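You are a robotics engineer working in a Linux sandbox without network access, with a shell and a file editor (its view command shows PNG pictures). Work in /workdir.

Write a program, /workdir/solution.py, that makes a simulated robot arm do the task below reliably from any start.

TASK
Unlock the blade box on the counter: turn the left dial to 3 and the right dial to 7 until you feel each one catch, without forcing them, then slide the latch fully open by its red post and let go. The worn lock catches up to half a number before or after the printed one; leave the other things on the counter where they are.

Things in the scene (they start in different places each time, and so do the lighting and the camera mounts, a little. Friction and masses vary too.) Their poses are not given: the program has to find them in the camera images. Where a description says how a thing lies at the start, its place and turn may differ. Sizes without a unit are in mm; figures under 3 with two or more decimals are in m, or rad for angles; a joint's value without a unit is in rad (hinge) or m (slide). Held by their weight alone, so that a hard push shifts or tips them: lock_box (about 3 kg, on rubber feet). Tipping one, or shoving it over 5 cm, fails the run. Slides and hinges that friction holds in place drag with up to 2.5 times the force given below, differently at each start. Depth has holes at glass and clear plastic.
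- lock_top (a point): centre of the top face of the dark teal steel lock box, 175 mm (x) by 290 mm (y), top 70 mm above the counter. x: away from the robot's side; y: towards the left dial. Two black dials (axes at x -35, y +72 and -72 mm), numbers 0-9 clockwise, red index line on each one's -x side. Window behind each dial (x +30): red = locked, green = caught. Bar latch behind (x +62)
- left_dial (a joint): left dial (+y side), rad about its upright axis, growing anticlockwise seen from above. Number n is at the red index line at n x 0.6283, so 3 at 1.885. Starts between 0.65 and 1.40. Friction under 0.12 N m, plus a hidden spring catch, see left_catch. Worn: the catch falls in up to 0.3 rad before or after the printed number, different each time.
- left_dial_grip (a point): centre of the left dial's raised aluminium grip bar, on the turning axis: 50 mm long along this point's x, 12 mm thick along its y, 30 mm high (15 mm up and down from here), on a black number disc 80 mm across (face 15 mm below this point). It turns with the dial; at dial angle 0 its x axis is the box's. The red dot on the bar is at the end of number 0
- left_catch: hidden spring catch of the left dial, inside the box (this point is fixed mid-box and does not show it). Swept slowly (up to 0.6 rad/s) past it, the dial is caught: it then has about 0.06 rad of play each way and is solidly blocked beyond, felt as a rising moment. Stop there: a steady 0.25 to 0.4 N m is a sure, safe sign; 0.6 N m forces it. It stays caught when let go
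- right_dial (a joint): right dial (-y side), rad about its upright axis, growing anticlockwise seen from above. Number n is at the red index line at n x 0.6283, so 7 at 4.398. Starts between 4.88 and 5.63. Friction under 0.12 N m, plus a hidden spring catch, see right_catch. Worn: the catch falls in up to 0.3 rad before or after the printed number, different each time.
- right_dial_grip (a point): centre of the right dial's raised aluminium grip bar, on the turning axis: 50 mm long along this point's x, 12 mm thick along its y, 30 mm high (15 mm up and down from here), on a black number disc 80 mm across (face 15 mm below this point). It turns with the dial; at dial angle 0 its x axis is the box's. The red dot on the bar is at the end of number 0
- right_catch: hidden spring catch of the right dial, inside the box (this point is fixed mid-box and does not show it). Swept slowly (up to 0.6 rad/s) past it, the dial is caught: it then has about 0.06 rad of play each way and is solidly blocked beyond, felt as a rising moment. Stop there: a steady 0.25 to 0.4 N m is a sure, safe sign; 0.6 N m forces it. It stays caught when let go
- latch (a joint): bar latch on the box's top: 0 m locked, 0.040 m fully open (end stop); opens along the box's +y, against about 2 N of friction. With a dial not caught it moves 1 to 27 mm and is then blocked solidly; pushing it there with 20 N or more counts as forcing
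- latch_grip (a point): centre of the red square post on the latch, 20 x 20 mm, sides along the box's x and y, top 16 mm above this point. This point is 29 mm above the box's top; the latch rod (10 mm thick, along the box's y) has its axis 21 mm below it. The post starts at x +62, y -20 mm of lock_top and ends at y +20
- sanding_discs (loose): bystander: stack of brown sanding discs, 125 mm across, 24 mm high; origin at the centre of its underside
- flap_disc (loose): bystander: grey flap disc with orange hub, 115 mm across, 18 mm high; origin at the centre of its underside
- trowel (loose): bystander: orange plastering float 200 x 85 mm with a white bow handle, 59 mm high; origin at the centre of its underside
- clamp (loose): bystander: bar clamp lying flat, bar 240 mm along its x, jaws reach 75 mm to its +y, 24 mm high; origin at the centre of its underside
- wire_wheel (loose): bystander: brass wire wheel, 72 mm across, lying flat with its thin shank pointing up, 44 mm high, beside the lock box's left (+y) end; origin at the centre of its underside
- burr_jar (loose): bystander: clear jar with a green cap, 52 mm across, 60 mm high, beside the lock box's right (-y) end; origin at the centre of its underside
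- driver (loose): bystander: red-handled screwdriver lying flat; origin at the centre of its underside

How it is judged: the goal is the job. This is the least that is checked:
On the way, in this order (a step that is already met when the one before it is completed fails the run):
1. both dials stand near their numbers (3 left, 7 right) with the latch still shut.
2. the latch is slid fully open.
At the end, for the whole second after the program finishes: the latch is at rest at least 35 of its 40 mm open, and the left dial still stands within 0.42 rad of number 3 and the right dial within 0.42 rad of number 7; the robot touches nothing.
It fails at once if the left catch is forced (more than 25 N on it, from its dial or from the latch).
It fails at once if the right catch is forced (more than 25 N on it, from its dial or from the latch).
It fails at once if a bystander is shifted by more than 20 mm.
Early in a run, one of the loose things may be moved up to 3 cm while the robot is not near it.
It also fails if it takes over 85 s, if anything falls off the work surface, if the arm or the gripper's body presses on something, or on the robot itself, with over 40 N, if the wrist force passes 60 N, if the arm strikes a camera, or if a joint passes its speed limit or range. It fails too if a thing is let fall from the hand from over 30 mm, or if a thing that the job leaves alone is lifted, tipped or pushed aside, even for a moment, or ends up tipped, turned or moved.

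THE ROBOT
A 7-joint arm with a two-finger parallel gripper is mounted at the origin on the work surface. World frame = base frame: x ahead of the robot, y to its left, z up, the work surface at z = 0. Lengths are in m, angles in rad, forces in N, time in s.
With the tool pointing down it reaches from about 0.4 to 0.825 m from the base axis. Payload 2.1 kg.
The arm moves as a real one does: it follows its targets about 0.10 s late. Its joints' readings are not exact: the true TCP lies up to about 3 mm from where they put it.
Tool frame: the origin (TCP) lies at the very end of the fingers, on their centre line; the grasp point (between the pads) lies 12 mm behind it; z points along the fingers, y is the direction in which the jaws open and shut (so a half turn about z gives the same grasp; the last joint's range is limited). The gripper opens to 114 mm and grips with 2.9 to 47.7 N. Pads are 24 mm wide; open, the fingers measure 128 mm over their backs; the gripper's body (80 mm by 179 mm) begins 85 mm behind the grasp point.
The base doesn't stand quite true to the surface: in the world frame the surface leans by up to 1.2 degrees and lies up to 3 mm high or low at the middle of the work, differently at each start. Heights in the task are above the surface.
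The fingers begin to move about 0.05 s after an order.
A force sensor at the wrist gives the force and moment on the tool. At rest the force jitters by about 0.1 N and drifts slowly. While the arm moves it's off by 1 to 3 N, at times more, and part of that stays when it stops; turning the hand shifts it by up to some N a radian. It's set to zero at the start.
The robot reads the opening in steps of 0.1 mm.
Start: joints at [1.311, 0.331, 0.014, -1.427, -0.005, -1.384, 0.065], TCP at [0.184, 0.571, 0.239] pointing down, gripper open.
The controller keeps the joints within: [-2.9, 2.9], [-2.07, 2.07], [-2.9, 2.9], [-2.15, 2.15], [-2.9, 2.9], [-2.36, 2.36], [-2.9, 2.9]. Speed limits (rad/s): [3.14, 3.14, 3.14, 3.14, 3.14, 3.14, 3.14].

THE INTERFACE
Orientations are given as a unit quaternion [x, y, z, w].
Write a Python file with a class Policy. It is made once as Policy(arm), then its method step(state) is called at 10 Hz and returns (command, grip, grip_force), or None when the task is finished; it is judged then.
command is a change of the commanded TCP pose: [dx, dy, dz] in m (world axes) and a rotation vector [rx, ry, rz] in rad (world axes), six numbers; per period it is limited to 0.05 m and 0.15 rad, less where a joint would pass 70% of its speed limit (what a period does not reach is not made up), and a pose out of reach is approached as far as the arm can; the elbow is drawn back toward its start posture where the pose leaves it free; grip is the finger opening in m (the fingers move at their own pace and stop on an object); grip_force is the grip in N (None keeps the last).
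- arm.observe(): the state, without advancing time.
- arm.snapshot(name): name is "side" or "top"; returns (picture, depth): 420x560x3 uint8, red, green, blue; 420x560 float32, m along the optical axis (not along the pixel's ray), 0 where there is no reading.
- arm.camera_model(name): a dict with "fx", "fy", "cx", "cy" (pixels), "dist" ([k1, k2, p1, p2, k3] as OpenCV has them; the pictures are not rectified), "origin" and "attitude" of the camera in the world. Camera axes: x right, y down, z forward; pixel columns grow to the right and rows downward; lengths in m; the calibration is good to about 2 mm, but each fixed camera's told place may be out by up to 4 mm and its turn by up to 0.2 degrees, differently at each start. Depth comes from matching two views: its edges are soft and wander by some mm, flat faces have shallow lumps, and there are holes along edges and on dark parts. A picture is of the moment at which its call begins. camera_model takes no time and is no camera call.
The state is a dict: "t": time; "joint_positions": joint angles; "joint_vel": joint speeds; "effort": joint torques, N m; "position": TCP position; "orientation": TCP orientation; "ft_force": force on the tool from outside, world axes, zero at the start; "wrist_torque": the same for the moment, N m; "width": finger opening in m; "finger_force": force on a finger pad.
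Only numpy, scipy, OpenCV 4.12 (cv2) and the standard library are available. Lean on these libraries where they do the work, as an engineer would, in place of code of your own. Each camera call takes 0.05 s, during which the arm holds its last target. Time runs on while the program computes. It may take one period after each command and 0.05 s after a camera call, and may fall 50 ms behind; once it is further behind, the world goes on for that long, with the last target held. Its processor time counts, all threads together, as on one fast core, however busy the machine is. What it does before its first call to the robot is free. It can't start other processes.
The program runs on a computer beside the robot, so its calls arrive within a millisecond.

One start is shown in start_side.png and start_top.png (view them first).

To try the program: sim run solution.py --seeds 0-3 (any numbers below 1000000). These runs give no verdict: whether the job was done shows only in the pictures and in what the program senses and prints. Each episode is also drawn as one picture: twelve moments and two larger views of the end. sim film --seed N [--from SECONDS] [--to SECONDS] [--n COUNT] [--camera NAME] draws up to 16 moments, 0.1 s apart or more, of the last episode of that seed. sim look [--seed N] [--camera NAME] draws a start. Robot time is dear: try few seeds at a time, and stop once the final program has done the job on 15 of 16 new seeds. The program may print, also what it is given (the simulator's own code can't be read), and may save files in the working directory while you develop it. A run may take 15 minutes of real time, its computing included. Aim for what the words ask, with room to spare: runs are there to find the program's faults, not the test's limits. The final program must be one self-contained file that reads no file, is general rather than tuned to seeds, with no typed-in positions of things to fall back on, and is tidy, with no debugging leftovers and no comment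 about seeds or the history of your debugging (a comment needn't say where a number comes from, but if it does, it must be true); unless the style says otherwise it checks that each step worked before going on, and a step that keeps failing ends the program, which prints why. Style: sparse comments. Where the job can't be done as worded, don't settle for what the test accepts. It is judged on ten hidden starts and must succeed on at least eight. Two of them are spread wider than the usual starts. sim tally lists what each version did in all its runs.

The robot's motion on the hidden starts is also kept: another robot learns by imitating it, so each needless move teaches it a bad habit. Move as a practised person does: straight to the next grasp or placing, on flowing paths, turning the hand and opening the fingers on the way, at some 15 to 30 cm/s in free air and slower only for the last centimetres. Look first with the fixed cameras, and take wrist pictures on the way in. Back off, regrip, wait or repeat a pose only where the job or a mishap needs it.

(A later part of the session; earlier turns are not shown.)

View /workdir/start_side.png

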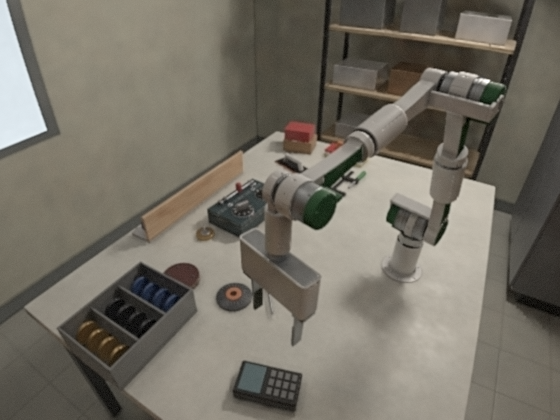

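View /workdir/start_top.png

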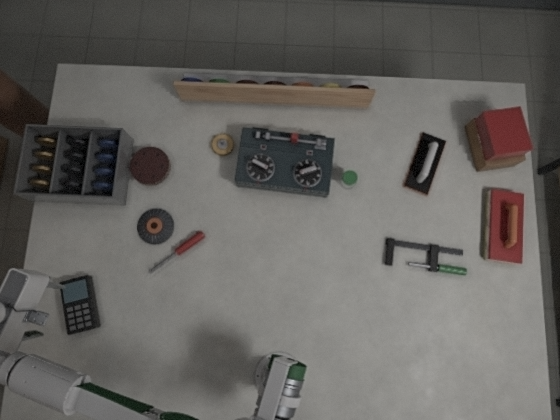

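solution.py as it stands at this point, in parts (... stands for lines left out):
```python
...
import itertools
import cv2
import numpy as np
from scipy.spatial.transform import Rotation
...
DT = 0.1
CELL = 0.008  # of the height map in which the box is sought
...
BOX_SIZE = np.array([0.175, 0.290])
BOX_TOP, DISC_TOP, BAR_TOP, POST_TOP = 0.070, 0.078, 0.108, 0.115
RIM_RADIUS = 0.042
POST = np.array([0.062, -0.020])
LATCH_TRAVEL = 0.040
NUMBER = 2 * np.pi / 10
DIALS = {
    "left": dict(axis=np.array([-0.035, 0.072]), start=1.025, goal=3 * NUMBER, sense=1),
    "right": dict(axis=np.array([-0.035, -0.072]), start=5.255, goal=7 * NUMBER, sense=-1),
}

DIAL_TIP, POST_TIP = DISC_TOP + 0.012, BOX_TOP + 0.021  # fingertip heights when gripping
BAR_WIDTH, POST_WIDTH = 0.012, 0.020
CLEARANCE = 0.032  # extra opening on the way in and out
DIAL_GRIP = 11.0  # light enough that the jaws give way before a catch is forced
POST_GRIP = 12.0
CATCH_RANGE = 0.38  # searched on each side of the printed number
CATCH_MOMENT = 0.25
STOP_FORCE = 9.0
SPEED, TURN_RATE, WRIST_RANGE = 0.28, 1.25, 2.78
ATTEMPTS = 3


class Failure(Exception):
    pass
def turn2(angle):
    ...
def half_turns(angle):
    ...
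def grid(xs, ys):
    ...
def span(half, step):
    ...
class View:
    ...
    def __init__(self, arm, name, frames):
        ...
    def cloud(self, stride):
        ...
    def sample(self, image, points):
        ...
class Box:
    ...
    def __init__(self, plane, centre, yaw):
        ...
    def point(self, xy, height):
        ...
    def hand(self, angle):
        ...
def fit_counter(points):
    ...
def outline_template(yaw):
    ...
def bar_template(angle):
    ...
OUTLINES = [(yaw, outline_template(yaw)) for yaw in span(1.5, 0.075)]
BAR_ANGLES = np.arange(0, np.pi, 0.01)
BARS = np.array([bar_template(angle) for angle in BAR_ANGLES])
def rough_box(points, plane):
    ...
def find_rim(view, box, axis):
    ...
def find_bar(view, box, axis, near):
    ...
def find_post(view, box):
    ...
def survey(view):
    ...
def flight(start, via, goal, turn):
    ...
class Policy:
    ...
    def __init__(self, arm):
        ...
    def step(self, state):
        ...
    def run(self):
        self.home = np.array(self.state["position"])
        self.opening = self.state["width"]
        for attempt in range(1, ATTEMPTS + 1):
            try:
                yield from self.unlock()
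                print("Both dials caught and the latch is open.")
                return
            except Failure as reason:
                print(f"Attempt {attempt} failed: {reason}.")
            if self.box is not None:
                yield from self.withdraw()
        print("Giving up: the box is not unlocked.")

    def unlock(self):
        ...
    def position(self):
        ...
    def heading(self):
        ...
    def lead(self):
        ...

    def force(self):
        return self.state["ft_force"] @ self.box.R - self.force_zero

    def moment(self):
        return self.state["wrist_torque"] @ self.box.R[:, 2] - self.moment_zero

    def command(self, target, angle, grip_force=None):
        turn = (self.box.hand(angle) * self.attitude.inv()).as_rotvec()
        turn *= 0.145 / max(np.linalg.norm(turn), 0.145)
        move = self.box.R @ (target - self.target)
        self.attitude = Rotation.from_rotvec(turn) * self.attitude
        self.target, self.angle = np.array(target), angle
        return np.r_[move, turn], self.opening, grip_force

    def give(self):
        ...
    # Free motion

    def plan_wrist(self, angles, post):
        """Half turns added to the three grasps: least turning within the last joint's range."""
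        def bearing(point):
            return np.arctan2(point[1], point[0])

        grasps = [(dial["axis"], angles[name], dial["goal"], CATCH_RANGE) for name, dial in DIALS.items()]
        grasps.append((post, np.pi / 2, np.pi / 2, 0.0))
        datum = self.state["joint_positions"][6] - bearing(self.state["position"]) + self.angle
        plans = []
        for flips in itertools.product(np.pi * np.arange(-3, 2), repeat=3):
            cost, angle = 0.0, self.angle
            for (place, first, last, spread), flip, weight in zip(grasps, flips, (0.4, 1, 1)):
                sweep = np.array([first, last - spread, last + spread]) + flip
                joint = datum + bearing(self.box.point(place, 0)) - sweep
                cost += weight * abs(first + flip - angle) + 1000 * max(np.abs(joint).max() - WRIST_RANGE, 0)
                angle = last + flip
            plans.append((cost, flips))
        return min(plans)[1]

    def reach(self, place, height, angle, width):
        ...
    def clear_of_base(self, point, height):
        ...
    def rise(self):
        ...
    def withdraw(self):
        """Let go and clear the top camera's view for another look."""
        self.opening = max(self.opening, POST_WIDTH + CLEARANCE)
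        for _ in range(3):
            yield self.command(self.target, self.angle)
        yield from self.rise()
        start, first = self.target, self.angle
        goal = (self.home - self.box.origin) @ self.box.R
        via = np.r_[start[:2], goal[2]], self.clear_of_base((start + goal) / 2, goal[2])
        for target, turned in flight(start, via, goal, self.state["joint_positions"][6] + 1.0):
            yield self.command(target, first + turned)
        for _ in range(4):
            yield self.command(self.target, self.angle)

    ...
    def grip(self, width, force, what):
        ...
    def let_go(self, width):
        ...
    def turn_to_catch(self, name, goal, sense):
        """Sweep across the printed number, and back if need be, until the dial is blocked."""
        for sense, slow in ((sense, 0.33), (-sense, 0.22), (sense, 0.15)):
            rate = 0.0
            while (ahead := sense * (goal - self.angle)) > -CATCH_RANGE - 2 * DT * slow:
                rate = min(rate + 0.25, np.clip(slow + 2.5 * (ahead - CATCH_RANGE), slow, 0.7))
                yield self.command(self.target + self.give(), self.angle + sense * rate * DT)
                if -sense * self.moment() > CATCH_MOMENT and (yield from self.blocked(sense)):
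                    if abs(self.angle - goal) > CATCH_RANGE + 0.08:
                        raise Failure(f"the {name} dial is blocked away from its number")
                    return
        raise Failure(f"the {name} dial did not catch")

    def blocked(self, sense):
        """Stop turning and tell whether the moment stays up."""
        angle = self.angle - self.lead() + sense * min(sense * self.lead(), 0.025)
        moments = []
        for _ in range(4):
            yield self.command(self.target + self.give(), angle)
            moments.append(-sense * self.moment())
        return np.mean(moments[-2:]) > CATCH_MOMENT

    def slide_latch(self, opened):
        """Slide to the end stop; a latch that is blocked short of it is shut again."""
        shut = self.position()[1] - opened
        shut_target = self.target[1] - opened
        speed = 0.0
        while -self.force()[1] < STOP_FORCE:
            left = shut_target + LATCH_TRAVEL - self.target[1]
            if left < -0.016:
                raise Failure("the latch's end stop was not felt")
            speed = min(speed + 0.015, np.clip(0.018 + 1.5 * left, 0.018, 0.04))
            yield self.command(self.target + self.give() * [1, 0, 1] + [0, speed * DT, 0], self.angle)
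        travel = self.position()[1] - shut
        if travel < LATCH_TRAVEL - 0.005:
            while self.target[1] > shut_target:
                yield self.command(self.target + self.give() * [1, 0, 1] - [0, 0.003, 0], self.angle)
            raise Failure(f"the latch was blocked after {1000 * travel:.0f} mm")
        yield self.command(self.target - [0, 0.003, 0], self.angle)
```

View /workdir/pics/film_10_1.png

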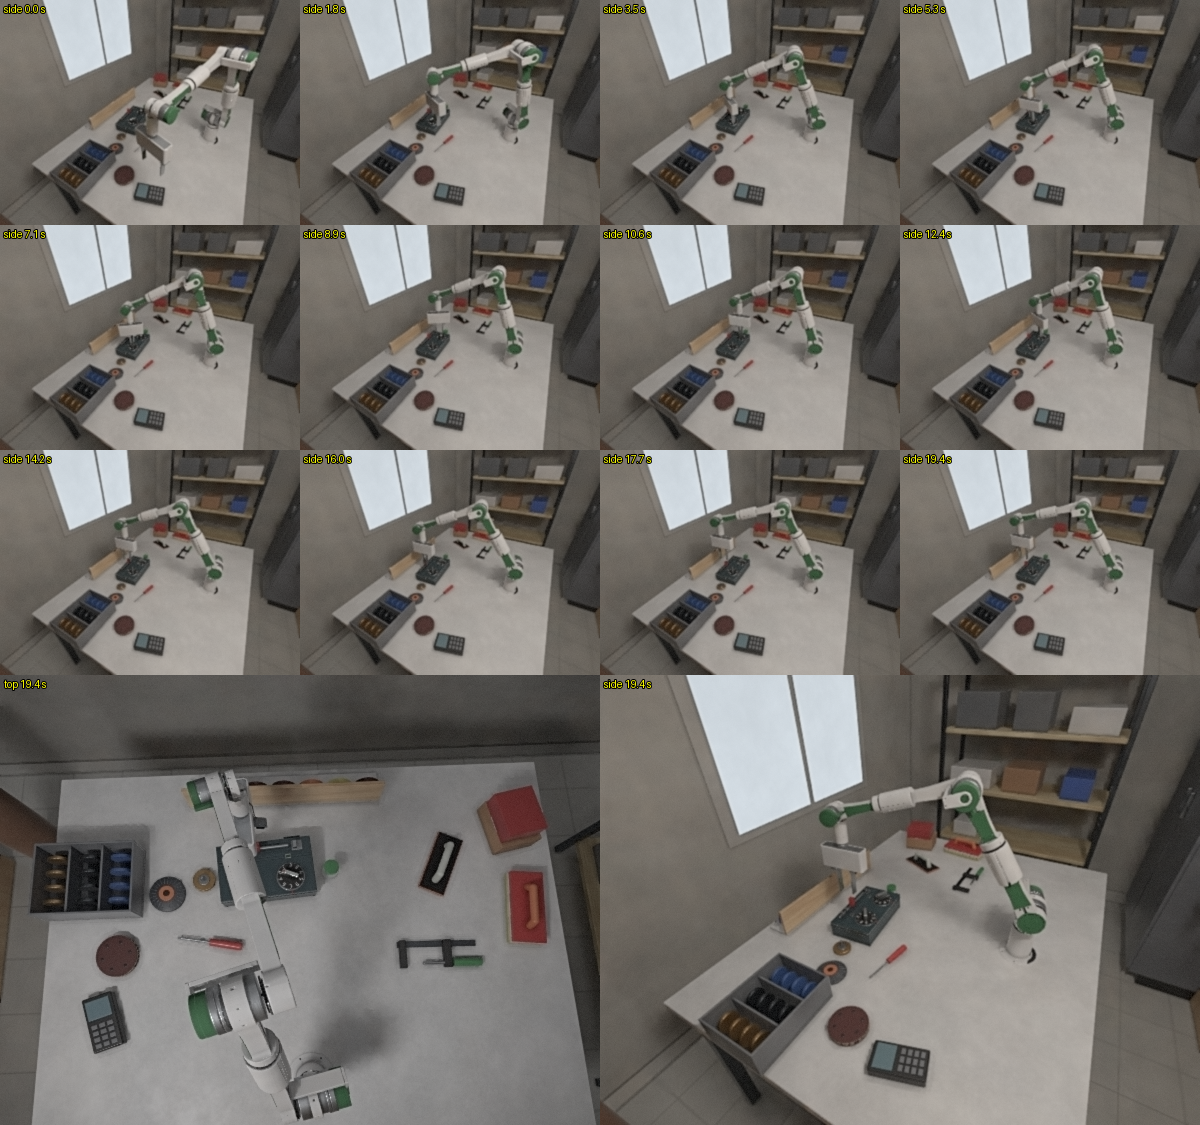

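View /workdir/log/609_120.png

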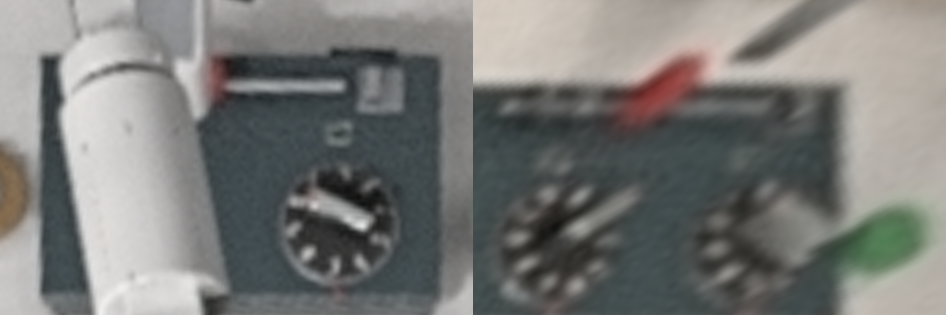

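```bash
cd /workdir; python3 - <<'E'
s=open('tail.py').read()
a=s.index('    def slide_latch')
s=s[:a]+'''    def slide_latch(self, opened):
        """Slide to the end stop; a latch that is blocked short of it is shut again."""
        opened = opened if opened > 0.004 else 0.0
        shut, shut_target = self.position()[1] - opened, self.target[1] - opened
        speed, travel = 0.0, opened
        while -self.force()[1] < STOP_FORCE:
            left = shut_target + LATCH_TRAVEL - self.target[1]
            if left < -0.02:
                raise Failure("the latch's end stop was not felt")
            speed = min(speed + 0.015, np.clip(0.018 + 1.5 * left, 0.018, 0.04))
            yield self.command(self.target + self.give() * [1, 0, 1] + [0, speed * DT, 0], self.angle)
            before, travel = travel, self.position()[1] - shut
            if travel > LATCH_TRAVEL - 0.001 and travel - before < 0.0003 and -self.force()[1] > SLACK_FORCE:
                break
        if travel < LATCH_TRAVEL - 0.004:
            while self.target[1] > shut_target:
                yield self.command(self.target + self.give() * [1, 0, 1] - [0, 0.003, 0], self.angle)
            raise Failure(f"the latch was blocked after {1000 * travel:.0f} mm")
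        # The arm is springy: ease the push, or the hand jumps forward as it lets go.
        for _ in range(4):
            excess = -self.force()[1] - SLACK_FORCE
            if excess > 0:
                yield self.command(self.target - [0, min(0.001 * excess, 0.004), 0], self.angle)
'''
s=s.replace("> -CATCH_RANGE - 2 * DT * slow:","> -SWEEP - 2 * DT * slow:").replace("> CATCH_RANGE + 0.08:","> SWEEP + 0.05:").replace('dial["goal"], CATCH_RANGE)','dial["goal"], SWEEP)')
s=s.replace('''        def bearing(point):
            return np.arctan2(point[1], point[0])

''','')
s=s.replace('''        for _ in range(3):
            yield self.command(self.target, self.angle)
        yield from self.rise()''','''        unloaded = np.r_[self.target[:2], max(self.target[2], self.position()[2])]
        for _ in range(3):
            yield self.command(unloaded, self.angle)
        yield from self.rise()''')
s=s.replace('''        for target, turned in flight(start, via, goal, self.state["joint_positions"][6] + 1.0):''','''        unwind = self.state["joint_positions"][6] + bearing(self.home) - bearing(self.state["position"])
        for target, turned in flight(start, via, goal, unwind):''')
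open('tail.py','w').write(s)
s=open('head.py').read()
s=s.replace("def grid(","def bearing(point):\n    return np.arctan2(point[1], point[0])\n\n\ndef grid(")
s=s.replace("CATCH_RANGE = 0.38  # searched on each side of the printed number\n","CATCH_RANGE = 0.38  # the dial turns slowly within this angle of the printed number\nSWEEP = 0.44  # and is turned at most this far past it\n")
s=s.replace("STOP_FORCE = 9.0","STOP_FORCE, SLACK_FORCE = 10.0, 2.0").replace("2.78","2.8")
open('head.py','w').write(s)
E
cat > summ.py <<'E'
import glob,re,sys,numpy as np
for f in sorted(glob.glob('log/*.txt')):
    R=[(l.split()[1],np.array([float(x) for x in re.findall(r'-?\d+\.\d*',l)])) for l in open(f)]
    # t cmd3 a meas3 lead F3 M w ff q7
    segs=[]
    for n,r in R:
        if not segs or segs[-1][0]!=n: segs.append((n,[]))
        segs[-1][1].append(r)
    o=f[4:-4].ljust(9)+' T%.1f q7 %.2f |'%(R[-1][1][0],max(abs(r[15]) for n,r in R))
    for i,(n,r) in enumerate(segs):
        r=np.array(r)
        if n=='grip': o+=' g%d z%.0f d%.1f'%(len(r),r[-1,7],np.linalg.norm(segs[i+1][1][0][5:7]-r[0,5:7]))
        if n=='turn_t': o+=' drag%.2f F%.0f'%(abs(r[:-2,12]).max(initial=0),np.linalg.norm(r[:,9:12],axis=1).max())
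        if n=='blocke': o+=' @%.2f M%.2f/%.2f w%.1f |'%(r[-1,4]%np.pi,abs(r[:,12]).max(),abs(r[-1,12]),r[:,13].max())
        if n=='slide_': o+=' trav%.1f/%.1f Fy%.1f end%.1f'%(r[:,6].max()-r[0,6],segs[i+1][1][-1][6]-r[0,6],-r[:,10].min(),-segs[i+1][1][-1][10]);y=r[-1,6]
        if n=='rise' and 'y' in dir(): o+=' jump%.0f'%(r[:,6].max()-y)
    print(o)
E
rm log/*; cat head.py tail.py > solution.py; cat solution.py dbg.py > exp.py; sim run exp.py --seeds 2-5; python3 summ.py; for f in log/*.txt; do grep -A6 -E 'slide_' $f | tail -22; echo; done | head -48
```

```text
seed 2: ran (19.22 s, 0.12 s of it while the program computed)
  peaks (forces smoothed over 0.04 s; joint_speed as a share of its limit): {'wrist_N': 10.8, 'joint_speed': 0.31}
  printed:
    Both dials caught and the latch is open.
    log/546_40 yaw -0.09
    top the latch's red post is not in view
    side post [0.062  0.0406]
seed 3: ran (19.64 s, 0.14 s of it while the program computed)
  peaks (forces smoothed over 0.04 s; joint_speed as a share of its limit): {'wrist_N': 7.46, 'joint_speed': 0.32}
  printed:
    Both dials caught and the latch is open.
    log/536_-10 yaw 0.39
    top the latch's red post is not in view
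    side post [0.062 0.042]
seed 4: ran (20.22 s, 0.12 s of it while the program computed)
  peaks (forces smoothed over 0.04 s; joint_speed as a share of its limit): {'wrist_N': 8.89, 'joint_speed': 0.45}
  printed:
    Both dials caught and the latch is open.
    log/607_66 yaw -0.40
    top post [0.062  0.0155]
    side post [0.062  0.0348]
seed 5: ran (19.23 s, 0.13 s of it while the program computed)
  peaks (forces smoothed over 0.04 s; joint_speed as a share of its limit): {'wrist_N': 6.74, 'joint_speed': 0.29}
  printed:
    Both dials caught and the latch is open.
    log/511_133 yaw 0.02
    top the latch's red post is not in view
    side post [0.062 0.046]
seed 2 drawn, picture: /workdir/pics/film_14_2.png
seed 3 drawn, picture: /workdir/pics/film_14_3.png
seed 4 drawn, picture: /workdir/pics/film_14_4.png
seed 5 drawn, picture: /workdir/pics/film_14_5.png
4 run
511_133   T17.6 q7 1.89 | g4 z94 d1.0 drag0.17 F3 @1.96 M0.33/0.30 w12.3 | g4 z95 d0.9 drag0.19 F5 @0.88 M0.36/0.34 w12.4 | g4 z96 d1.8 trav40.2/40.2 Fy6.8 end3.0 jump2
536_-10   T18.0 q7 2.57 | g4 z91 d1.8 drag0.21 F2 @1.99 M0.35/0.34 w12.3 | g4 z92 d1.3 drag0.20 F6 @0.92 M0.39/0.39 w12.6 | g4 z93 d0.6 trav40.2/40.1 Fy6.7 end1.6 jump6
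546_40    T17.6 q7 2.19 | g4 z91 d4.8 drag0.19 F7 @1.84 M0.37/0.35 w12.7 | g4 z92 d5.6 drag0.21 F10 @0.87 M0.36/0.35 w12.7 | g4 z93 d2.6 trav40.3/40.2 Fy8.6 end1.6 jump7
607_66    T18.6 q7 1.53 | g4 z89 d1.4 drag0.19 F2 @2.18 M0.33/0.30 w12.2 | g4 z90 d0.5 drag0.23 F5 @0.94 M0.38/0.38 w12.7 | g4 z92 d1.5 trav40.1/40.1 Fy8.2 end2.1 jump9
14.93 slide_ cmd [ 62.6 -11.1  91.2] 1.571 meas [ 65.4 -20.4  95.8] lead 0.002 F [-0.2 -1.4  2. ] M 0.141 w 20.0 ff 12.0 q7 -1.36
15.03 slide_ cmd [62.6 -7.1 91.6] 1.571 meas [ 65.4 -20.4  95.8] lead 0.003 F [-0.9 -1.   4.3] M 0.185 w 20.0 ff 12.0 q7 -1.35
15.13 slide_ cmd [62.6 -3.1 91.9] 1.571 meas [ 65.5 -20.   95.8] lead 0.006 F [-0.8 -2.6  3.4] M 0.248 w 20.1 ff 12.0 q7 -1.34
15.23 slide_ cmd [62.4  0.9 92.2] 1.571 meas [ 65.5 -17.6  95.8] lead 0.008 F [-2. -5.  3.] M 0.280 w 20.1 ff 12.0 q7 -1.34
15.33 slide_ cmd [62.4  4.9 92.2] 1.571 meas [ 65.4 -10.1  95.8] lead 0.007 F [-0.8 -4.3  0.7] M 0.268 w 20.1 ff 12.0 q7 -1.33
15.43 slide_ cmd [62.4  8.9 92.2] 1.571 meas [65.5 -3.1 95.8] lead 0.005 F [-0.7 -4.   0.4] M 0.208 w 20.0 ff 12.0 q7 -1.32
15.53 slide_ cmd [62.3 12.4 92.2] 1.571 meas [65.4  2.6 95.8] lead 0.004 F [-1.4 -3.7 -0.5] M 0.177 w 20.0 ff 12.0 q7 -1.31
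15.63 slide_ cmd [62.2 15.4 92.1] 1.571 meas [65.5  7.6 95.9] lead 0.003 F [-1.3 -4.7 -1.4] M 0.138 w 20.0 ff 12.0 q7 -1.31
15.73 slide_ cmd [62.2 18.  91.9] 1.571 meas [65.4 11.7 95.8] lead 0.003 F [-0.8 -4.  -2.2] M 0.108 w 20.0 ff 12.0 q7 -1.30
15.83 slide_ cmd [62.2 20.1 91.8] 1.571 meas [65.5 15.  95.9] lead 0.003 F [-0.2 -4.3 -2.2] M 0.107 w 20.0 ff 12.0 q7 -1.29
15.93 slide_ cmd [62.2 22.  91.6] 1.571 meas [65.5 17.7 95.9] lead 0.003 F [-1.4 -4.  -2.4] M 0.087 w 20.0 ff 12.0 q7 -1.29
16.03 slide_ cmd [62.1 23.8 91.3] 1.571 meas [65.5 19.7 95.9] lead 0.003 F [-1.  -3.6 -2.9] M 0.123 w 20.0 ff 12.0 q7 -1.29
16.13 slide_ cmd [62.1 19.8 91.3] 1.571 meas [65.5 19.8 95.8] lead 0.003 F [-1.1 -6.6 -1.9] M 0.121 w 20.0 ff 12.0 q7 -1.28
16.23 slide_ cmd [62.1 15.8 91.3] 1.571 meas [65.5 19.8 95.8] lead 0.003 F [-1.4 -6.8 -1.4] M 0.125 w 20.0 ff 12.0 q7 -1.28
16.33 slide_ cmd [62.1 12.7 91.3] 1.571 meas [65.5 19.8 95.9] lead 0.001 F [-1.9 -5.  -0.7] M 0.076 w 20.0 ff 12.0 q7 -1.29
16.43 slide_ cmd [62.1 12.2 91.3] 1.571 meas [65.5 19.7 95.8] lead 0.000 F [-2.8 -2.6  0.6] M 0.012 w 20.0 ff 12.0 q7 -1.29
16.53 let_go cmd [62.1 12.2 91.3] 1.571 meas [65.5 19.8 95.8] lead 0.000 F [-4.  -3.   2.7] M 0.039 w 20.0 ff 12.0 q7 -1.29
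16.63 rise   cmd [62.1 12.2 94. ] 1.571 meas [66.8 21.2 95.5] lead 0.001 F [-1.4  0.8 -0.4] M -0.005 w 22.9 ff 0.2 q7 -1.30
16.73 rise   cmd [ 62.1  12.2 102. ] 1.571 meas [69.3 20.9 96.4] lead -0.005 F [ 0.5 -0.3  0.1] M -0.006 w 34.5 ff 0.0 q7 -1.30
16.83 rise   cmd [ 62.1  12.2 113.2] 1.571 meas [65.6 17.9 98.7] lead -0.004 F [-0.5 -0.6 -0.2] M 0.005 w 47.6 ff 0.0 q7 -1.30
16.93 rise   cmd [ 62.1  12.2 123.2] 1.571 meas [ 62.8  14.2 106.1] lead -0.001 F [-0.5 -0.5 -0.1] M -0.013 w 51.5 ff 0.0 q7 -1.30
17.03 rise   cmd [ 62.1  12.2 131.9] 1.571 meas [ 64.6  13.  117.7] lead 0.000 F [0.1 0.3 0.9] M 0.009 w 52.0 ff 0.0 q7 -1.30

15.34 slide_ cmd [ 60.4 -10.5  91.5] 1.571 meas [ 62.2 -19.6  93.2] lead 0.002 F [-0.2 -0.6  4.5] M 0.130 w 20.0 ff 12.0 q7 -1.91
15.44 slide_ cmd [60.4 -6.5 92. ] 1.571 meas [ 62.2 -19.6  93.2] lead 0.001 F [ 0.  -1.9  4.7] M 0.089 w 20.0 ff 12.0 q7 -1.90
15.54 slide_ cmd [60.5 -2.5 92.2] 1.571 meas [ 62.2 -19.3  93.2] lead 0.005 F [ 1.4 -3.2  2.7] M 0.198 w 20.0 ff 12.0 q7 -1.90
15.64 slide_ cmd [60.7  1.5 92.3] 1.571 meas [ 62.2 -14.2  93.2] lead 0.006 F [ 2.9 -3.6  1.5] M 0.233 w 20.1 ff 12.0 q7 -1.89
15.74 slide_ cmd [60.9  5.5 92.3] 1.571 meas [62.2 -7.1 93.2] lead 0.004 F [ 1.9 -3.6  0. ] M 0.216 w 20.0 ff 12.0 q7 -1.88
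15.84 slide_ cmd [60.9  9.5 92.2] 1.571 meas [62.2 -1.3 93.3] lead 0.004 F [ 1.  -3.3 -1.4] M 0.193 w 20.0 ff 12.0 q7 -1.88
15.94 slide_ cmd [61. 13. 92.] 1.571 meas [62.2  3.5 93.3] lead 0.003 F [ 1.5 -3.6 -2.3] M 0.198 w 20.0 ff 12.0 q7 -1.87
16.04 slide_ cmd [61.  16.  91.7] 1.571 meas [62.3  8.2 93.3] lead 0.003 F [ 0.4 -3.4 -3.5] M 0.169 w 20.0 ff 12.0 q7 -1.86
16.14 slide_ cmd [61.  18.6 91.5] 1.571 meas [62.2 12.2 93.3] lead 0.003 F [ 0.3 -3.1 -2.8] M 0.147 w 20.0 ff 12.0 q7 -1.86
16.24 slide_ cmd [61.  20.8 91.3] 1.571 meas [62.3 15.  93.3] lead 0.003 F [ 0.9 -3.2 -2.3] M 0.147 w 20.0 ff 12.0 q7 -1.85
16.34 slide_ cmd [61.  22.6 91. ] 1.571 meas [62.3 17.2 93.3] lead 0.003 F [ 0.6 -3.6 -2.8] M 0.178 w 20.0 ff 12.0 q7 -1.85
16.44 slide_ cmd [61.  24.4 90.9] 1.571 meas [62.3 19.7 93.3] lead 0.003 F [-0.4 -2.9 -1.7] M 0.152 w 20.0 ff 12.0 q7 -1.85
16.54 slide_ cmd [61.  26.2 90.7] 1.571 meas [62.4 20.5 93.3] lead 0.003 F [-0.7 -5.1 -1.9] M 0.137 w 20.0 ff 12.0 q7 -1.84
16.64 slide_ cmd [61.  22.2 90.7] 1.571 meas [62.4 20.5 93.4] lead 0.004 F [-0.3 -6.7 -2.3] M 0.169 w 20.0 ff 12.0 q7 -1.84
16.74 slide_ cmd [61.  18.2 90.7] 1.571 meas [62.4 20.6 93.4] lead 0.004 F [ 0.4 -6.6 -2.8] M 0.200 w 20.0 ff 12.0 q7 -1.84
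16.84 slide_ cmd [61.  15.6 90.7] 1.571 meas [62.3 20.5 93.3] lead 0.003 F [ 1.3 -4.5 -2.4] M 0.142 w 20.0 ff 12.0 q7 -1.84
16.94 let_go cmd [61.  15.6 90.7] 1.571 meas [62.3 20.5 93.3] lead 0.001 F [ 0.4 -1.6 -2.7] M 0.085 w 20.0 ff 12.0 q7 -1.85
17.04 rise   cmd [61.  15.6 93.5] 1.571 meas [63.2 23.6 93.4] lead 0.007 F [1.1 2.3 0.2] M -0.004 w 22.9 ff 0.0 q7 -1.85
17.14 rise   cmd [ 61.   15.6 101.6] 1.571 meas [64.5 26.1 94. ] lead -0.004 F [ 1.3  2.  -0.9] M -0.003 w 34.5 ff 0.0 q7 -1.86
17.24 rise   cmd [ 61.   15.6 112.9] 1.571 meas [64.1 20.3 96.1] lead -0.000 F [ 0.1 -0.6 -1. ] M -0.012 w 47.5 ff 0.0 q7 -1.86
17.34 rise   cmd [ 61.   15.6 123. ] 1.571 meas [ 63.5  17.1 102.8] lead 0.003 F [-0.2 -0.4 -0.6] M 0.008 w 51.5 ff 0.0 q7 -1.86
17.44 rise   cmd [ 61.   15.6 131.7] 1.571 meas [ 63.6  16.  114.1] lead 0.003 F [ 0.  -0.3 -0.5] M -0.007 w 52.0 ff 0.0 q7 -1.86

14.92 slide_ cmd [54.3 -2.5 91.4] 1.571 meas [ 56.8 -19.3  93.3] lead 0.006 F [-4.1 -2.4  0.8] M 0.205 w 20.0 ff 12.0 q7 -1.39
15.02 slide_ cmd [54.   1.5 91.6] 1.571 meas [ 56.8 -16.8  93.3] lead 0.007 F [-3.4 -5.6  1.7] M 0.197 w 20.0 ff 12.0 q7 -1.38
```

```bash
cd /workdir; python3 - <<'E'
s=open('tail.py').read()
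s=s.replace("if -sense * self.moment() > CATCH_MOMENT and (yield from self.blocked(sense)):","resisting = -sense * self.moment() > CATCH_MOMENT or self.pried() > 0.001\n                if resisting and (yield from self.blocked(sense)):")
s=s.replace('"""Stop turning and tell whether the moment stays up."""','"""Stop turning and tell whether the moment stays up and the bar pries at the jaws."""')
s=s.replace("        return np.mean(moments[-2:]) > CATCH_MOMENT\n","        return self.pried() > (0.00015 if np.mean(moments[-2:]) > CATCH_MOMENT else 0.001)\n")
s=s.replace("    def command(self",'''    def pried(self):
        return self.state["width"] - BAR_WIDTH

    def command(self''')
open('tail.py','w').write(s)
E
cat head.py tail.py > solution.py
cat > inj.py <<'E'

_s=survey; _n=[0]
def survey(v):
    b,a,p=_s(v); _n[0]+=1
    if _n[0]==1: b.origin=b.origin+[.006,-.004,0]
    print('survey',a,p)
    return b,a,p
_t=Policy.turn_to_catch
def turn_to_catch(self,name,goal,sense):
    if _n[0]==1 and name=='right': return
    yield from _t(self,name,goal,sense)
Policy.turn_to_catch=turn_to_catch
WRIST_RANGE=2.35
E
rm log/*; cat solution.py inj.py dbg.py > exp.py; sim run exp.py --seeds 3; python3 summ.py
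```

```text
seed 3: ran (36.94 s, 0.24 s of it while the program computed)
  peaks (forces smoothed over 0.04 s; joint_speed as a share of its limit): {'wrist_N': 13.4, 'joint_speed': 0.39}
  printed:
    survey {'left': np.float64(0.72), 'right': np.float64(5.171592653589793)} [ 0.062      -0.01939474]
    Attempt 1 failed: the latch was blocked after 10 mm.
    survey {'left': np.float64(1.9100000000000001), 'right': np.float64(5.171592653589793)} [ 0.062      -0.01612821]
    Both dials caught and the latch is open.
    log/532_-6 yaw 0.40
    top the latch's red post is not in view
    side post [0.062  0.0407]
seed 3 drawn, picture: /workdir/pics/film_15_3.png
1 run
532_-6    T35.3 q7 2.08 | g4 z91 d8.9 drag0.20 F12 @2.00 M0.36/0.36 w12.4 | g4 z92 d1.3 g4 z93 d2.9 trav12.2/5.5 Fy10.2 end-0.3 jump-9 g4 z89 d0.3 drag0.08 F2 @1.99 M0.40/0.40 w12.2 | g4 z89 d1.2 drag0.20 F6 @0.93 M0.38/0.38 w12.6 | g4 z91 d1.3 trav37.0/37.0 Fy10.6 end2.1 jump6
```

```bash
cd /workdir; python3 - <<'E'
s=open('tail.py').read()
s=s.replace("opened > 0.004 else","opened > 0.0025 else").replace("travel < LATCH_TRAVEL - 0.004:","travel < LATCH_TRAVEL - 0.005:")
s=s.replace("while self.target[1] > shut_target:","while self.position()[1] > shut + 0.001 and self.target[1] > shut_target - 0.012:")
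s=s.replace("- [0, 0.003, 0], self.angle)\n            raise","- [0, 0.002, 0], self.angle)\n            raise")
s=s.replace("        # The arm is springy","        print(f\"The latch met its end stop after {1000 * travel:.1f} mm.\")\n        # The arm is springy")
s=s.replace('''away from its number")
''','''away from its number")
                    print(f"The {name} dial caught {self.angle - goal:+.2f} rad from its number,",
                          f"holding {abs(self.moment()):.2f} N m.")
''')
s=s.replace('print("Both dials caught and the latch is open.")','print("The box is unlocked.")')
open('tail.py','w').write(s)
E
cat head.py tail.py > solution.py; sim run solution.py --seeds 100-107 | grep -v drawn
```

```text
seed 100: ran (18.13 s, 0.13 s of it while the program computed)
  peaks (forces smoothed over 0.04 s; joint_speed as a share of its limit): {'wrist_N': 7.53, 'joint_speed': 0.31}
  printed:
    The left dial caught +0.30 rad from its number, holding 0.32 N m.
    The right dial caught +0.11 rad from its number, holding 0.41 N m.
    The latch met its end stop after 40.2 mm.
    The box is unlocked.
seed 101: ran (20.54 s, 0.14 s of it while the program computed)
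  peaks (forces smoothed over 0.04 s; joint_speed as a share of its limit): {'wrist_N': 7.33, 'joint_speed': 0.28}
  printed:
    The left dial caught +0.35 rad from its number, holding 0.36 N m.
    The right dial caught -0.22 rad from its number, holding 0.35 N m.
    The latch met its end stop after 40.2 mm.
    The box is unlocked.
seed 102: ran (18.93 s, 0.13 s of it while the program computed)
  peaks (forces smoothed over 0.04 s; joint_speed as a share of its limit): {'wrist_N': 7.72, 'joint_speed': 0.3}
  printed:
    The left dial caught +0.34 rad from its number, holding 0.30 N m.
    The right dial caught -0.08 rad from its number, holding 0.34 N m.
    The latch met its end stop after 40.3 mm.
    The box is unlocked.
seed 103: ran (16.73 s, 0.13 s of it while the program computed)
  peaks (forces smoothed over 0.04 s; joint_speed as a share of its limit): {'wrist_N': 10.28, 'joint_speed': 0.27}
  printed:
    The left dial caught +0.01 rad from its number, holding 0.33 N m.
    The right dial caught -0.04 rad from its number, holding 0.31 N m.
    The latch met its end stop after 40.2 mm.
    The box is unlocked.
seed 104: ran (19.52 s, 0.12 s of it while the program computed)
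  peaks (forces smoothed over 0.04 s; joint_speed as a share of its limit): {'wrist_N': 9.17, 'joint_speed': 0.29}
  printed:
    The left dial caught +0.27 rad from its number, holding 0.34 N m.
    The right dial caught -0.18 rad from its number, holding 0.39 N m.
    The latch met its end stop after 40.2 mm.
    The box is unlocked.
seed 105: ran (18.87 s, 0.17 s of it while the program computed)
  peaks (forces smoothed over 0.04 s; joint_speed as a share of its limit): {'wrist_N': 10.96, 'joint_speed': 0.32}
  printed:
    The left dial caught +0.34 rad from its number, holding 0.28 N m.
    The right dial caught -0.11 rad from its number, holding 0.33 N m.
    The latch met its end stop after 40.2 mm.
    The box is unlocked.
seed 106: ran (18.67 s, 0.17 s of it while the program computed)
  peaks (forces smoothed over 0.04 s; joint_speed as a share of its limit): {'wrist_N': 7.59, 'joint_speed': 0.26}
  printed:
    The left dial caught +0.02 rad from its number, holding 0.33 N m.
    The right dial caught -0.29 rad from its number, holding 0.37 N m.
    The latch met its end stop after 40.1 mm.
    The box is unlocked.
seed 107: ran (17.17 s, 0.27 s of it while the program computed)
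  peaks (forces smoothed over 0.04 s; joint_speed as a share of its limit): {'wrist_N': 9.8, 'joint_speed': 0.29}
  printed:
    The left dial caught +0.10 rad from its number, holding 0.33 N m.
    The right dial caught +0.18 rad from its number, holding 0.36 N m.
    The latch met its end stop after 40.2 mm.
    The box is unlocked.
8 run
```

```bash
cd /workdir; sim run solution.py --seeds 108-115 | grep -v -e 'printed:'; sim tally | tail -8; sed -n 1,45p solution.py
```

```text
seed 108: ran (17.43 s, 0.13 s of it while the program computed)
  peaks (forces smoothed over 0.04 s; joint_speed as a share of its limit): {'wrist_N': 6.48, 'joint_speed': 0.31}
    The left dial caught +0.12 rad from its number, holding 0.33 N m.
    The right dial caught +0.11 rad from its number, holding 0.34 N m.
    The latch met its end stop after 40.1 mm.
    The box is unlocked.
seed 109: ran (18.12 s, 0.12 s of it while the program computed)
  peaks (forces smoothed over 0.04 s; joint_speed as a share of its limit): {'wrist_N': 8.79, 'joint_speed': 0.31}
    The left dial caught -0.07 rad from its number, holding 0.36 N m.
    The right dial caught -0.11 rad from its number, holding 0.34 N m.
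    The latch met its end stop after 40.1 mm.
    The box is unlocked.
seed 110: ran (18.53 s, 0.13 s of it while the program computed)
  peaks (forces smoothed over 0.04 s; joint_speed as a share of its limit): {'wrist_N': 13.23, 'joint_speed': 0.34}
    The left dial caught -0.12 rad from its number, holding 0.36 N m.
    The right dial caught -0.01 rad from its number, holding 0.41 N m.
    The latch met its end stop after 40.1 mm.
    The box is unlocked.
seed 111: ran (18.03 s, 0.13 s of it while the program computed)
  peaks (forces smoothed over 0.04 s; joint_speed as a share of its limit): {'wrist_N': 9.32, 'joint_speed': 0.32}
    The left dial caught +0.32 rad from its number, holding 0.37 N m.
    The right dial caught +0.14 rad from its number, holding 0.33 N m.
    The latch met its end stop after 40.1 mm.
    The box is unlocked.
seed 112: ran (19.75 s, 0.15 s of it while the program computed)
  peaks (forces smoothed over 0.04 s; joint_speed as a share of its limit): {'wrist_N': 7.6, 'joint_speed': 0.31}
    The left dial caught +0.34 rad from its number, holding 0.36 N m.
    The right dial caught -0.27 rad from its number, holding 0.33 N m.
    The latch met its end stop after 40.2 mm.
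    The box is unlocked.
seed 113: ran (20.39 s, 0.09 s of it while the program computed)
  peaks (forces smoothed over 0.04 s; joint_speed as a share of its limit): {'wrist_N': 10.28, 'joint_speed': 0.34}
    The left dial caught +0.12 rad from its number, holding 0.40 N m.
    The right dial caught -0.32 rad from its number, holding 0.44 N m.
    The latch met its end stop after 40.3 mm.
    The box is unlocked.
seed 114: ran (18.73 s, 0.13 s of it while the program computed)
  peaks (forces smoothed over 0.04 s; joint_speed as a share of its limit): {'wrist_N': 7.22, 'joint_speed': 0.32}
    The left dial caught +0.09 rad from its number, holding 0.38 N m.
    The right dial caught -0.12 rad from its number, holding 0.36 N m.
    The latch met its end stop after 40.3 mm.
    The box is unlocked.
seed 115: ran (19.32 s, 0.12 s of it while the program computed)
  peaks (forces smoothed over 0.04 s; joint_speed as a share of its limit): {'wrist_N': 9.18, 'joint_speed': 0.29}
    The left dial caught +0.21 rad from its number, holding 0.33 N m.
    The right dial caught -0.17 rad from its number, holding 0.36 N m.
    The latch met its end stop after 40.2 mm.
    The box is unlocked.
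seed 108 drawn, picture: /workdir/pics/film_31_108.png
seed 109 drawn, picture: /workdir/pics/film_31_109.png
seed 110 drawn, picture: /workdir/pics/film_31_110.png
seed 111 drawn, picture: /workdir/pics/film_31_111.png
seed 112 drawn, picture: /workdir/pics/film_31_112.png
seed 113 drawn, picture: /workdir/pics/film_31_113.png
seed 114 drawn, picture: /workdir/pics/film_31_114.png
seed 115 drawn, picture: /workdir/pics/film_31_115.png
8 run
version 1, cap.py: 8 runs, on seeds 0-7; peak wrist force 0 N, highest fall 0 mm, largest shift of a thing to be left alone 0 mm
version 2, exp.py: 1 runs, on seeds 0; peak wrist force 17 N, highest fall 0 mm, largest shift of a thing to be left alone 0 mm
version 3, exp.py: 1 runs, on seeds 1; peak wrist force 11 N, highest fall 0 mm, largest shift of a thing to be left alone 0 mm
version 4, exp.py: 4 runs, on seeds 2-5; peak wrist force 11 N, highest fall 0 mm, largest shift of a thing to be left alone 0 mm
version 5, exp.py: 1 runs, on seeds 3; peak wrist force 13 N, highest fall 0 mm, largest shift of a thing to be left alone 0 mm
version 6, solution.py as it stands: 16 runs, on seeds 100-115; peak wrist force 13 N, highest fall 0 mm, largest shift of a thing to be left alone 0 mm
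"""Unlock the blade box: feel each dial into its catch, then slide the latch open."""
import itertools

import cv2
import numpy as np
from scipy.spatial.transform import Rotation

cv2.setNumThreads(1)

DT = 0.1
CELL = 0.008  # of the height map in which the box is sought

# Box frame: origin on the counter under the centre of the box, z along the counter's normal.
BOX_SIZE = np.array([0.175, 0.290])
BOX_TOP, DISC_TOP, BAR_TOP, POST_TOP = 0.070, 0.078, 0.108, 0.115
RIM_RADIUS = 0.042
POST = np.array([0.062, -0.020])
LATCH_TRAVEL = 0.040
NUMBER = 2 * np.pi / 10
DIALS = {
    "left": dict(axis=np.array([-0.035, 0.072]), start=1.025, goal=3 * NUMBER, sense=1),
    "right": dict(axis=np.array([-0.035, -0.072]), start=5.255, goal=7 * NUMBER, sense=-1),
}

DIAL_TIP, POST_TIP = DISC_TOP + 0.012, BOX_TOP + 0.021  # fingertip heights when gripping
BAR_WIDTH, POST_WIDTH = 0.012, 0.020
CLEARANCE = 0.032  # extra opening on the way in and out
DIAL_GRIP = 11.0  # light enough that the jaws give way before a catch is forced
POST_GRIP = 12.0
CATCH_RANGE = 0.38  # the dial turns slowly within this angle of the printed number
SWEEP = 0.44  # and is turned at most this far past it
CATCH_MOMENT = 0.25
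STOP_FORCE, SLACK_FORCE = 10.0, 2.0
SPEED, TURN_RATE, WRIST_RANGE = 0.28, 1.25, 2.8
ATTEMPTS = 3


class Failure(Exception):
    pass


def turn2(angle):
    c, s = np.cos(angle), np.sin(angle)
    return np.array([[c, -s], [s, c]])
```

```bash
cd /workdir; python3 - <<'E'
import cv2,glob,numpy as np
o=[]
for s in range(100,116):
    im=cv2.imread(glob.glob('pics/film_*_%d.png'%s)[0])[675:]
    o.append(cv2.resize(im[90:270,170:430],None,fx=1.85,fy=1.85,interpolation=cv2.INTER_CUBIC))
cv2.imwrite('a.png',(255*(np.vstack([np.hstack(o[i:i+4]) for i in range(0,16,4)])/255.)**.75).astype('u1'))
E
```

View /workdir/a.png

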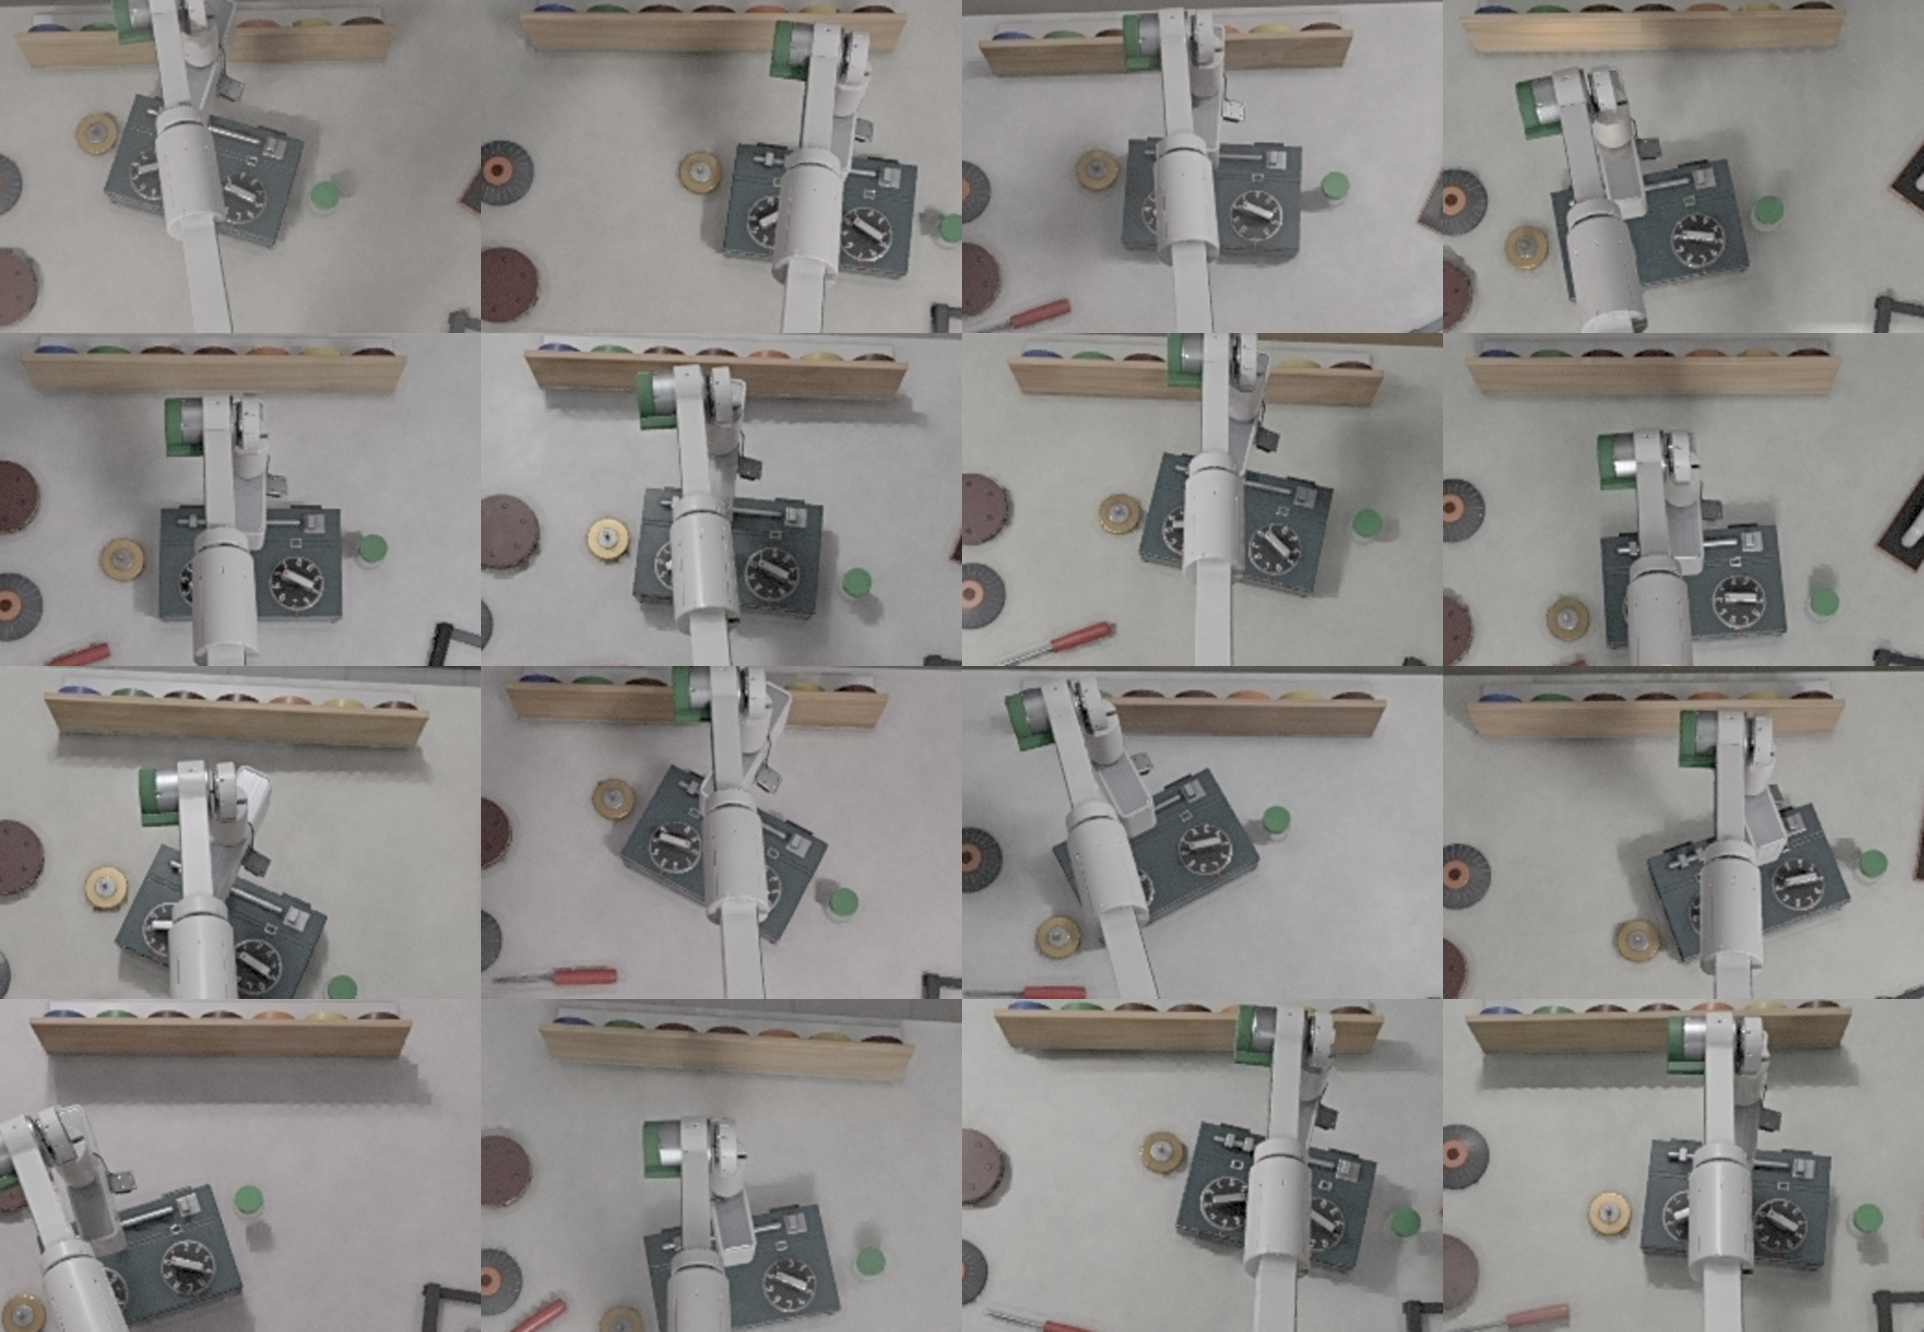

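```bash
cd /workdir; rm -rf data log __pycache__ a.png b.png cap.py v.py p0.py t.py head.py tail.py dbg.py inj.py exp.py exp_tail.py summ.py; ls; sim tally | tail -1
```

```text
pics
solution.py
start_side.png
start_top.png
version 6, solution.py as it stands: 16 runs, on seeds 100-115; peak wrist force 13 N, highest fall 0 mm, largest shift of a thing to be left alone 0 mm
```

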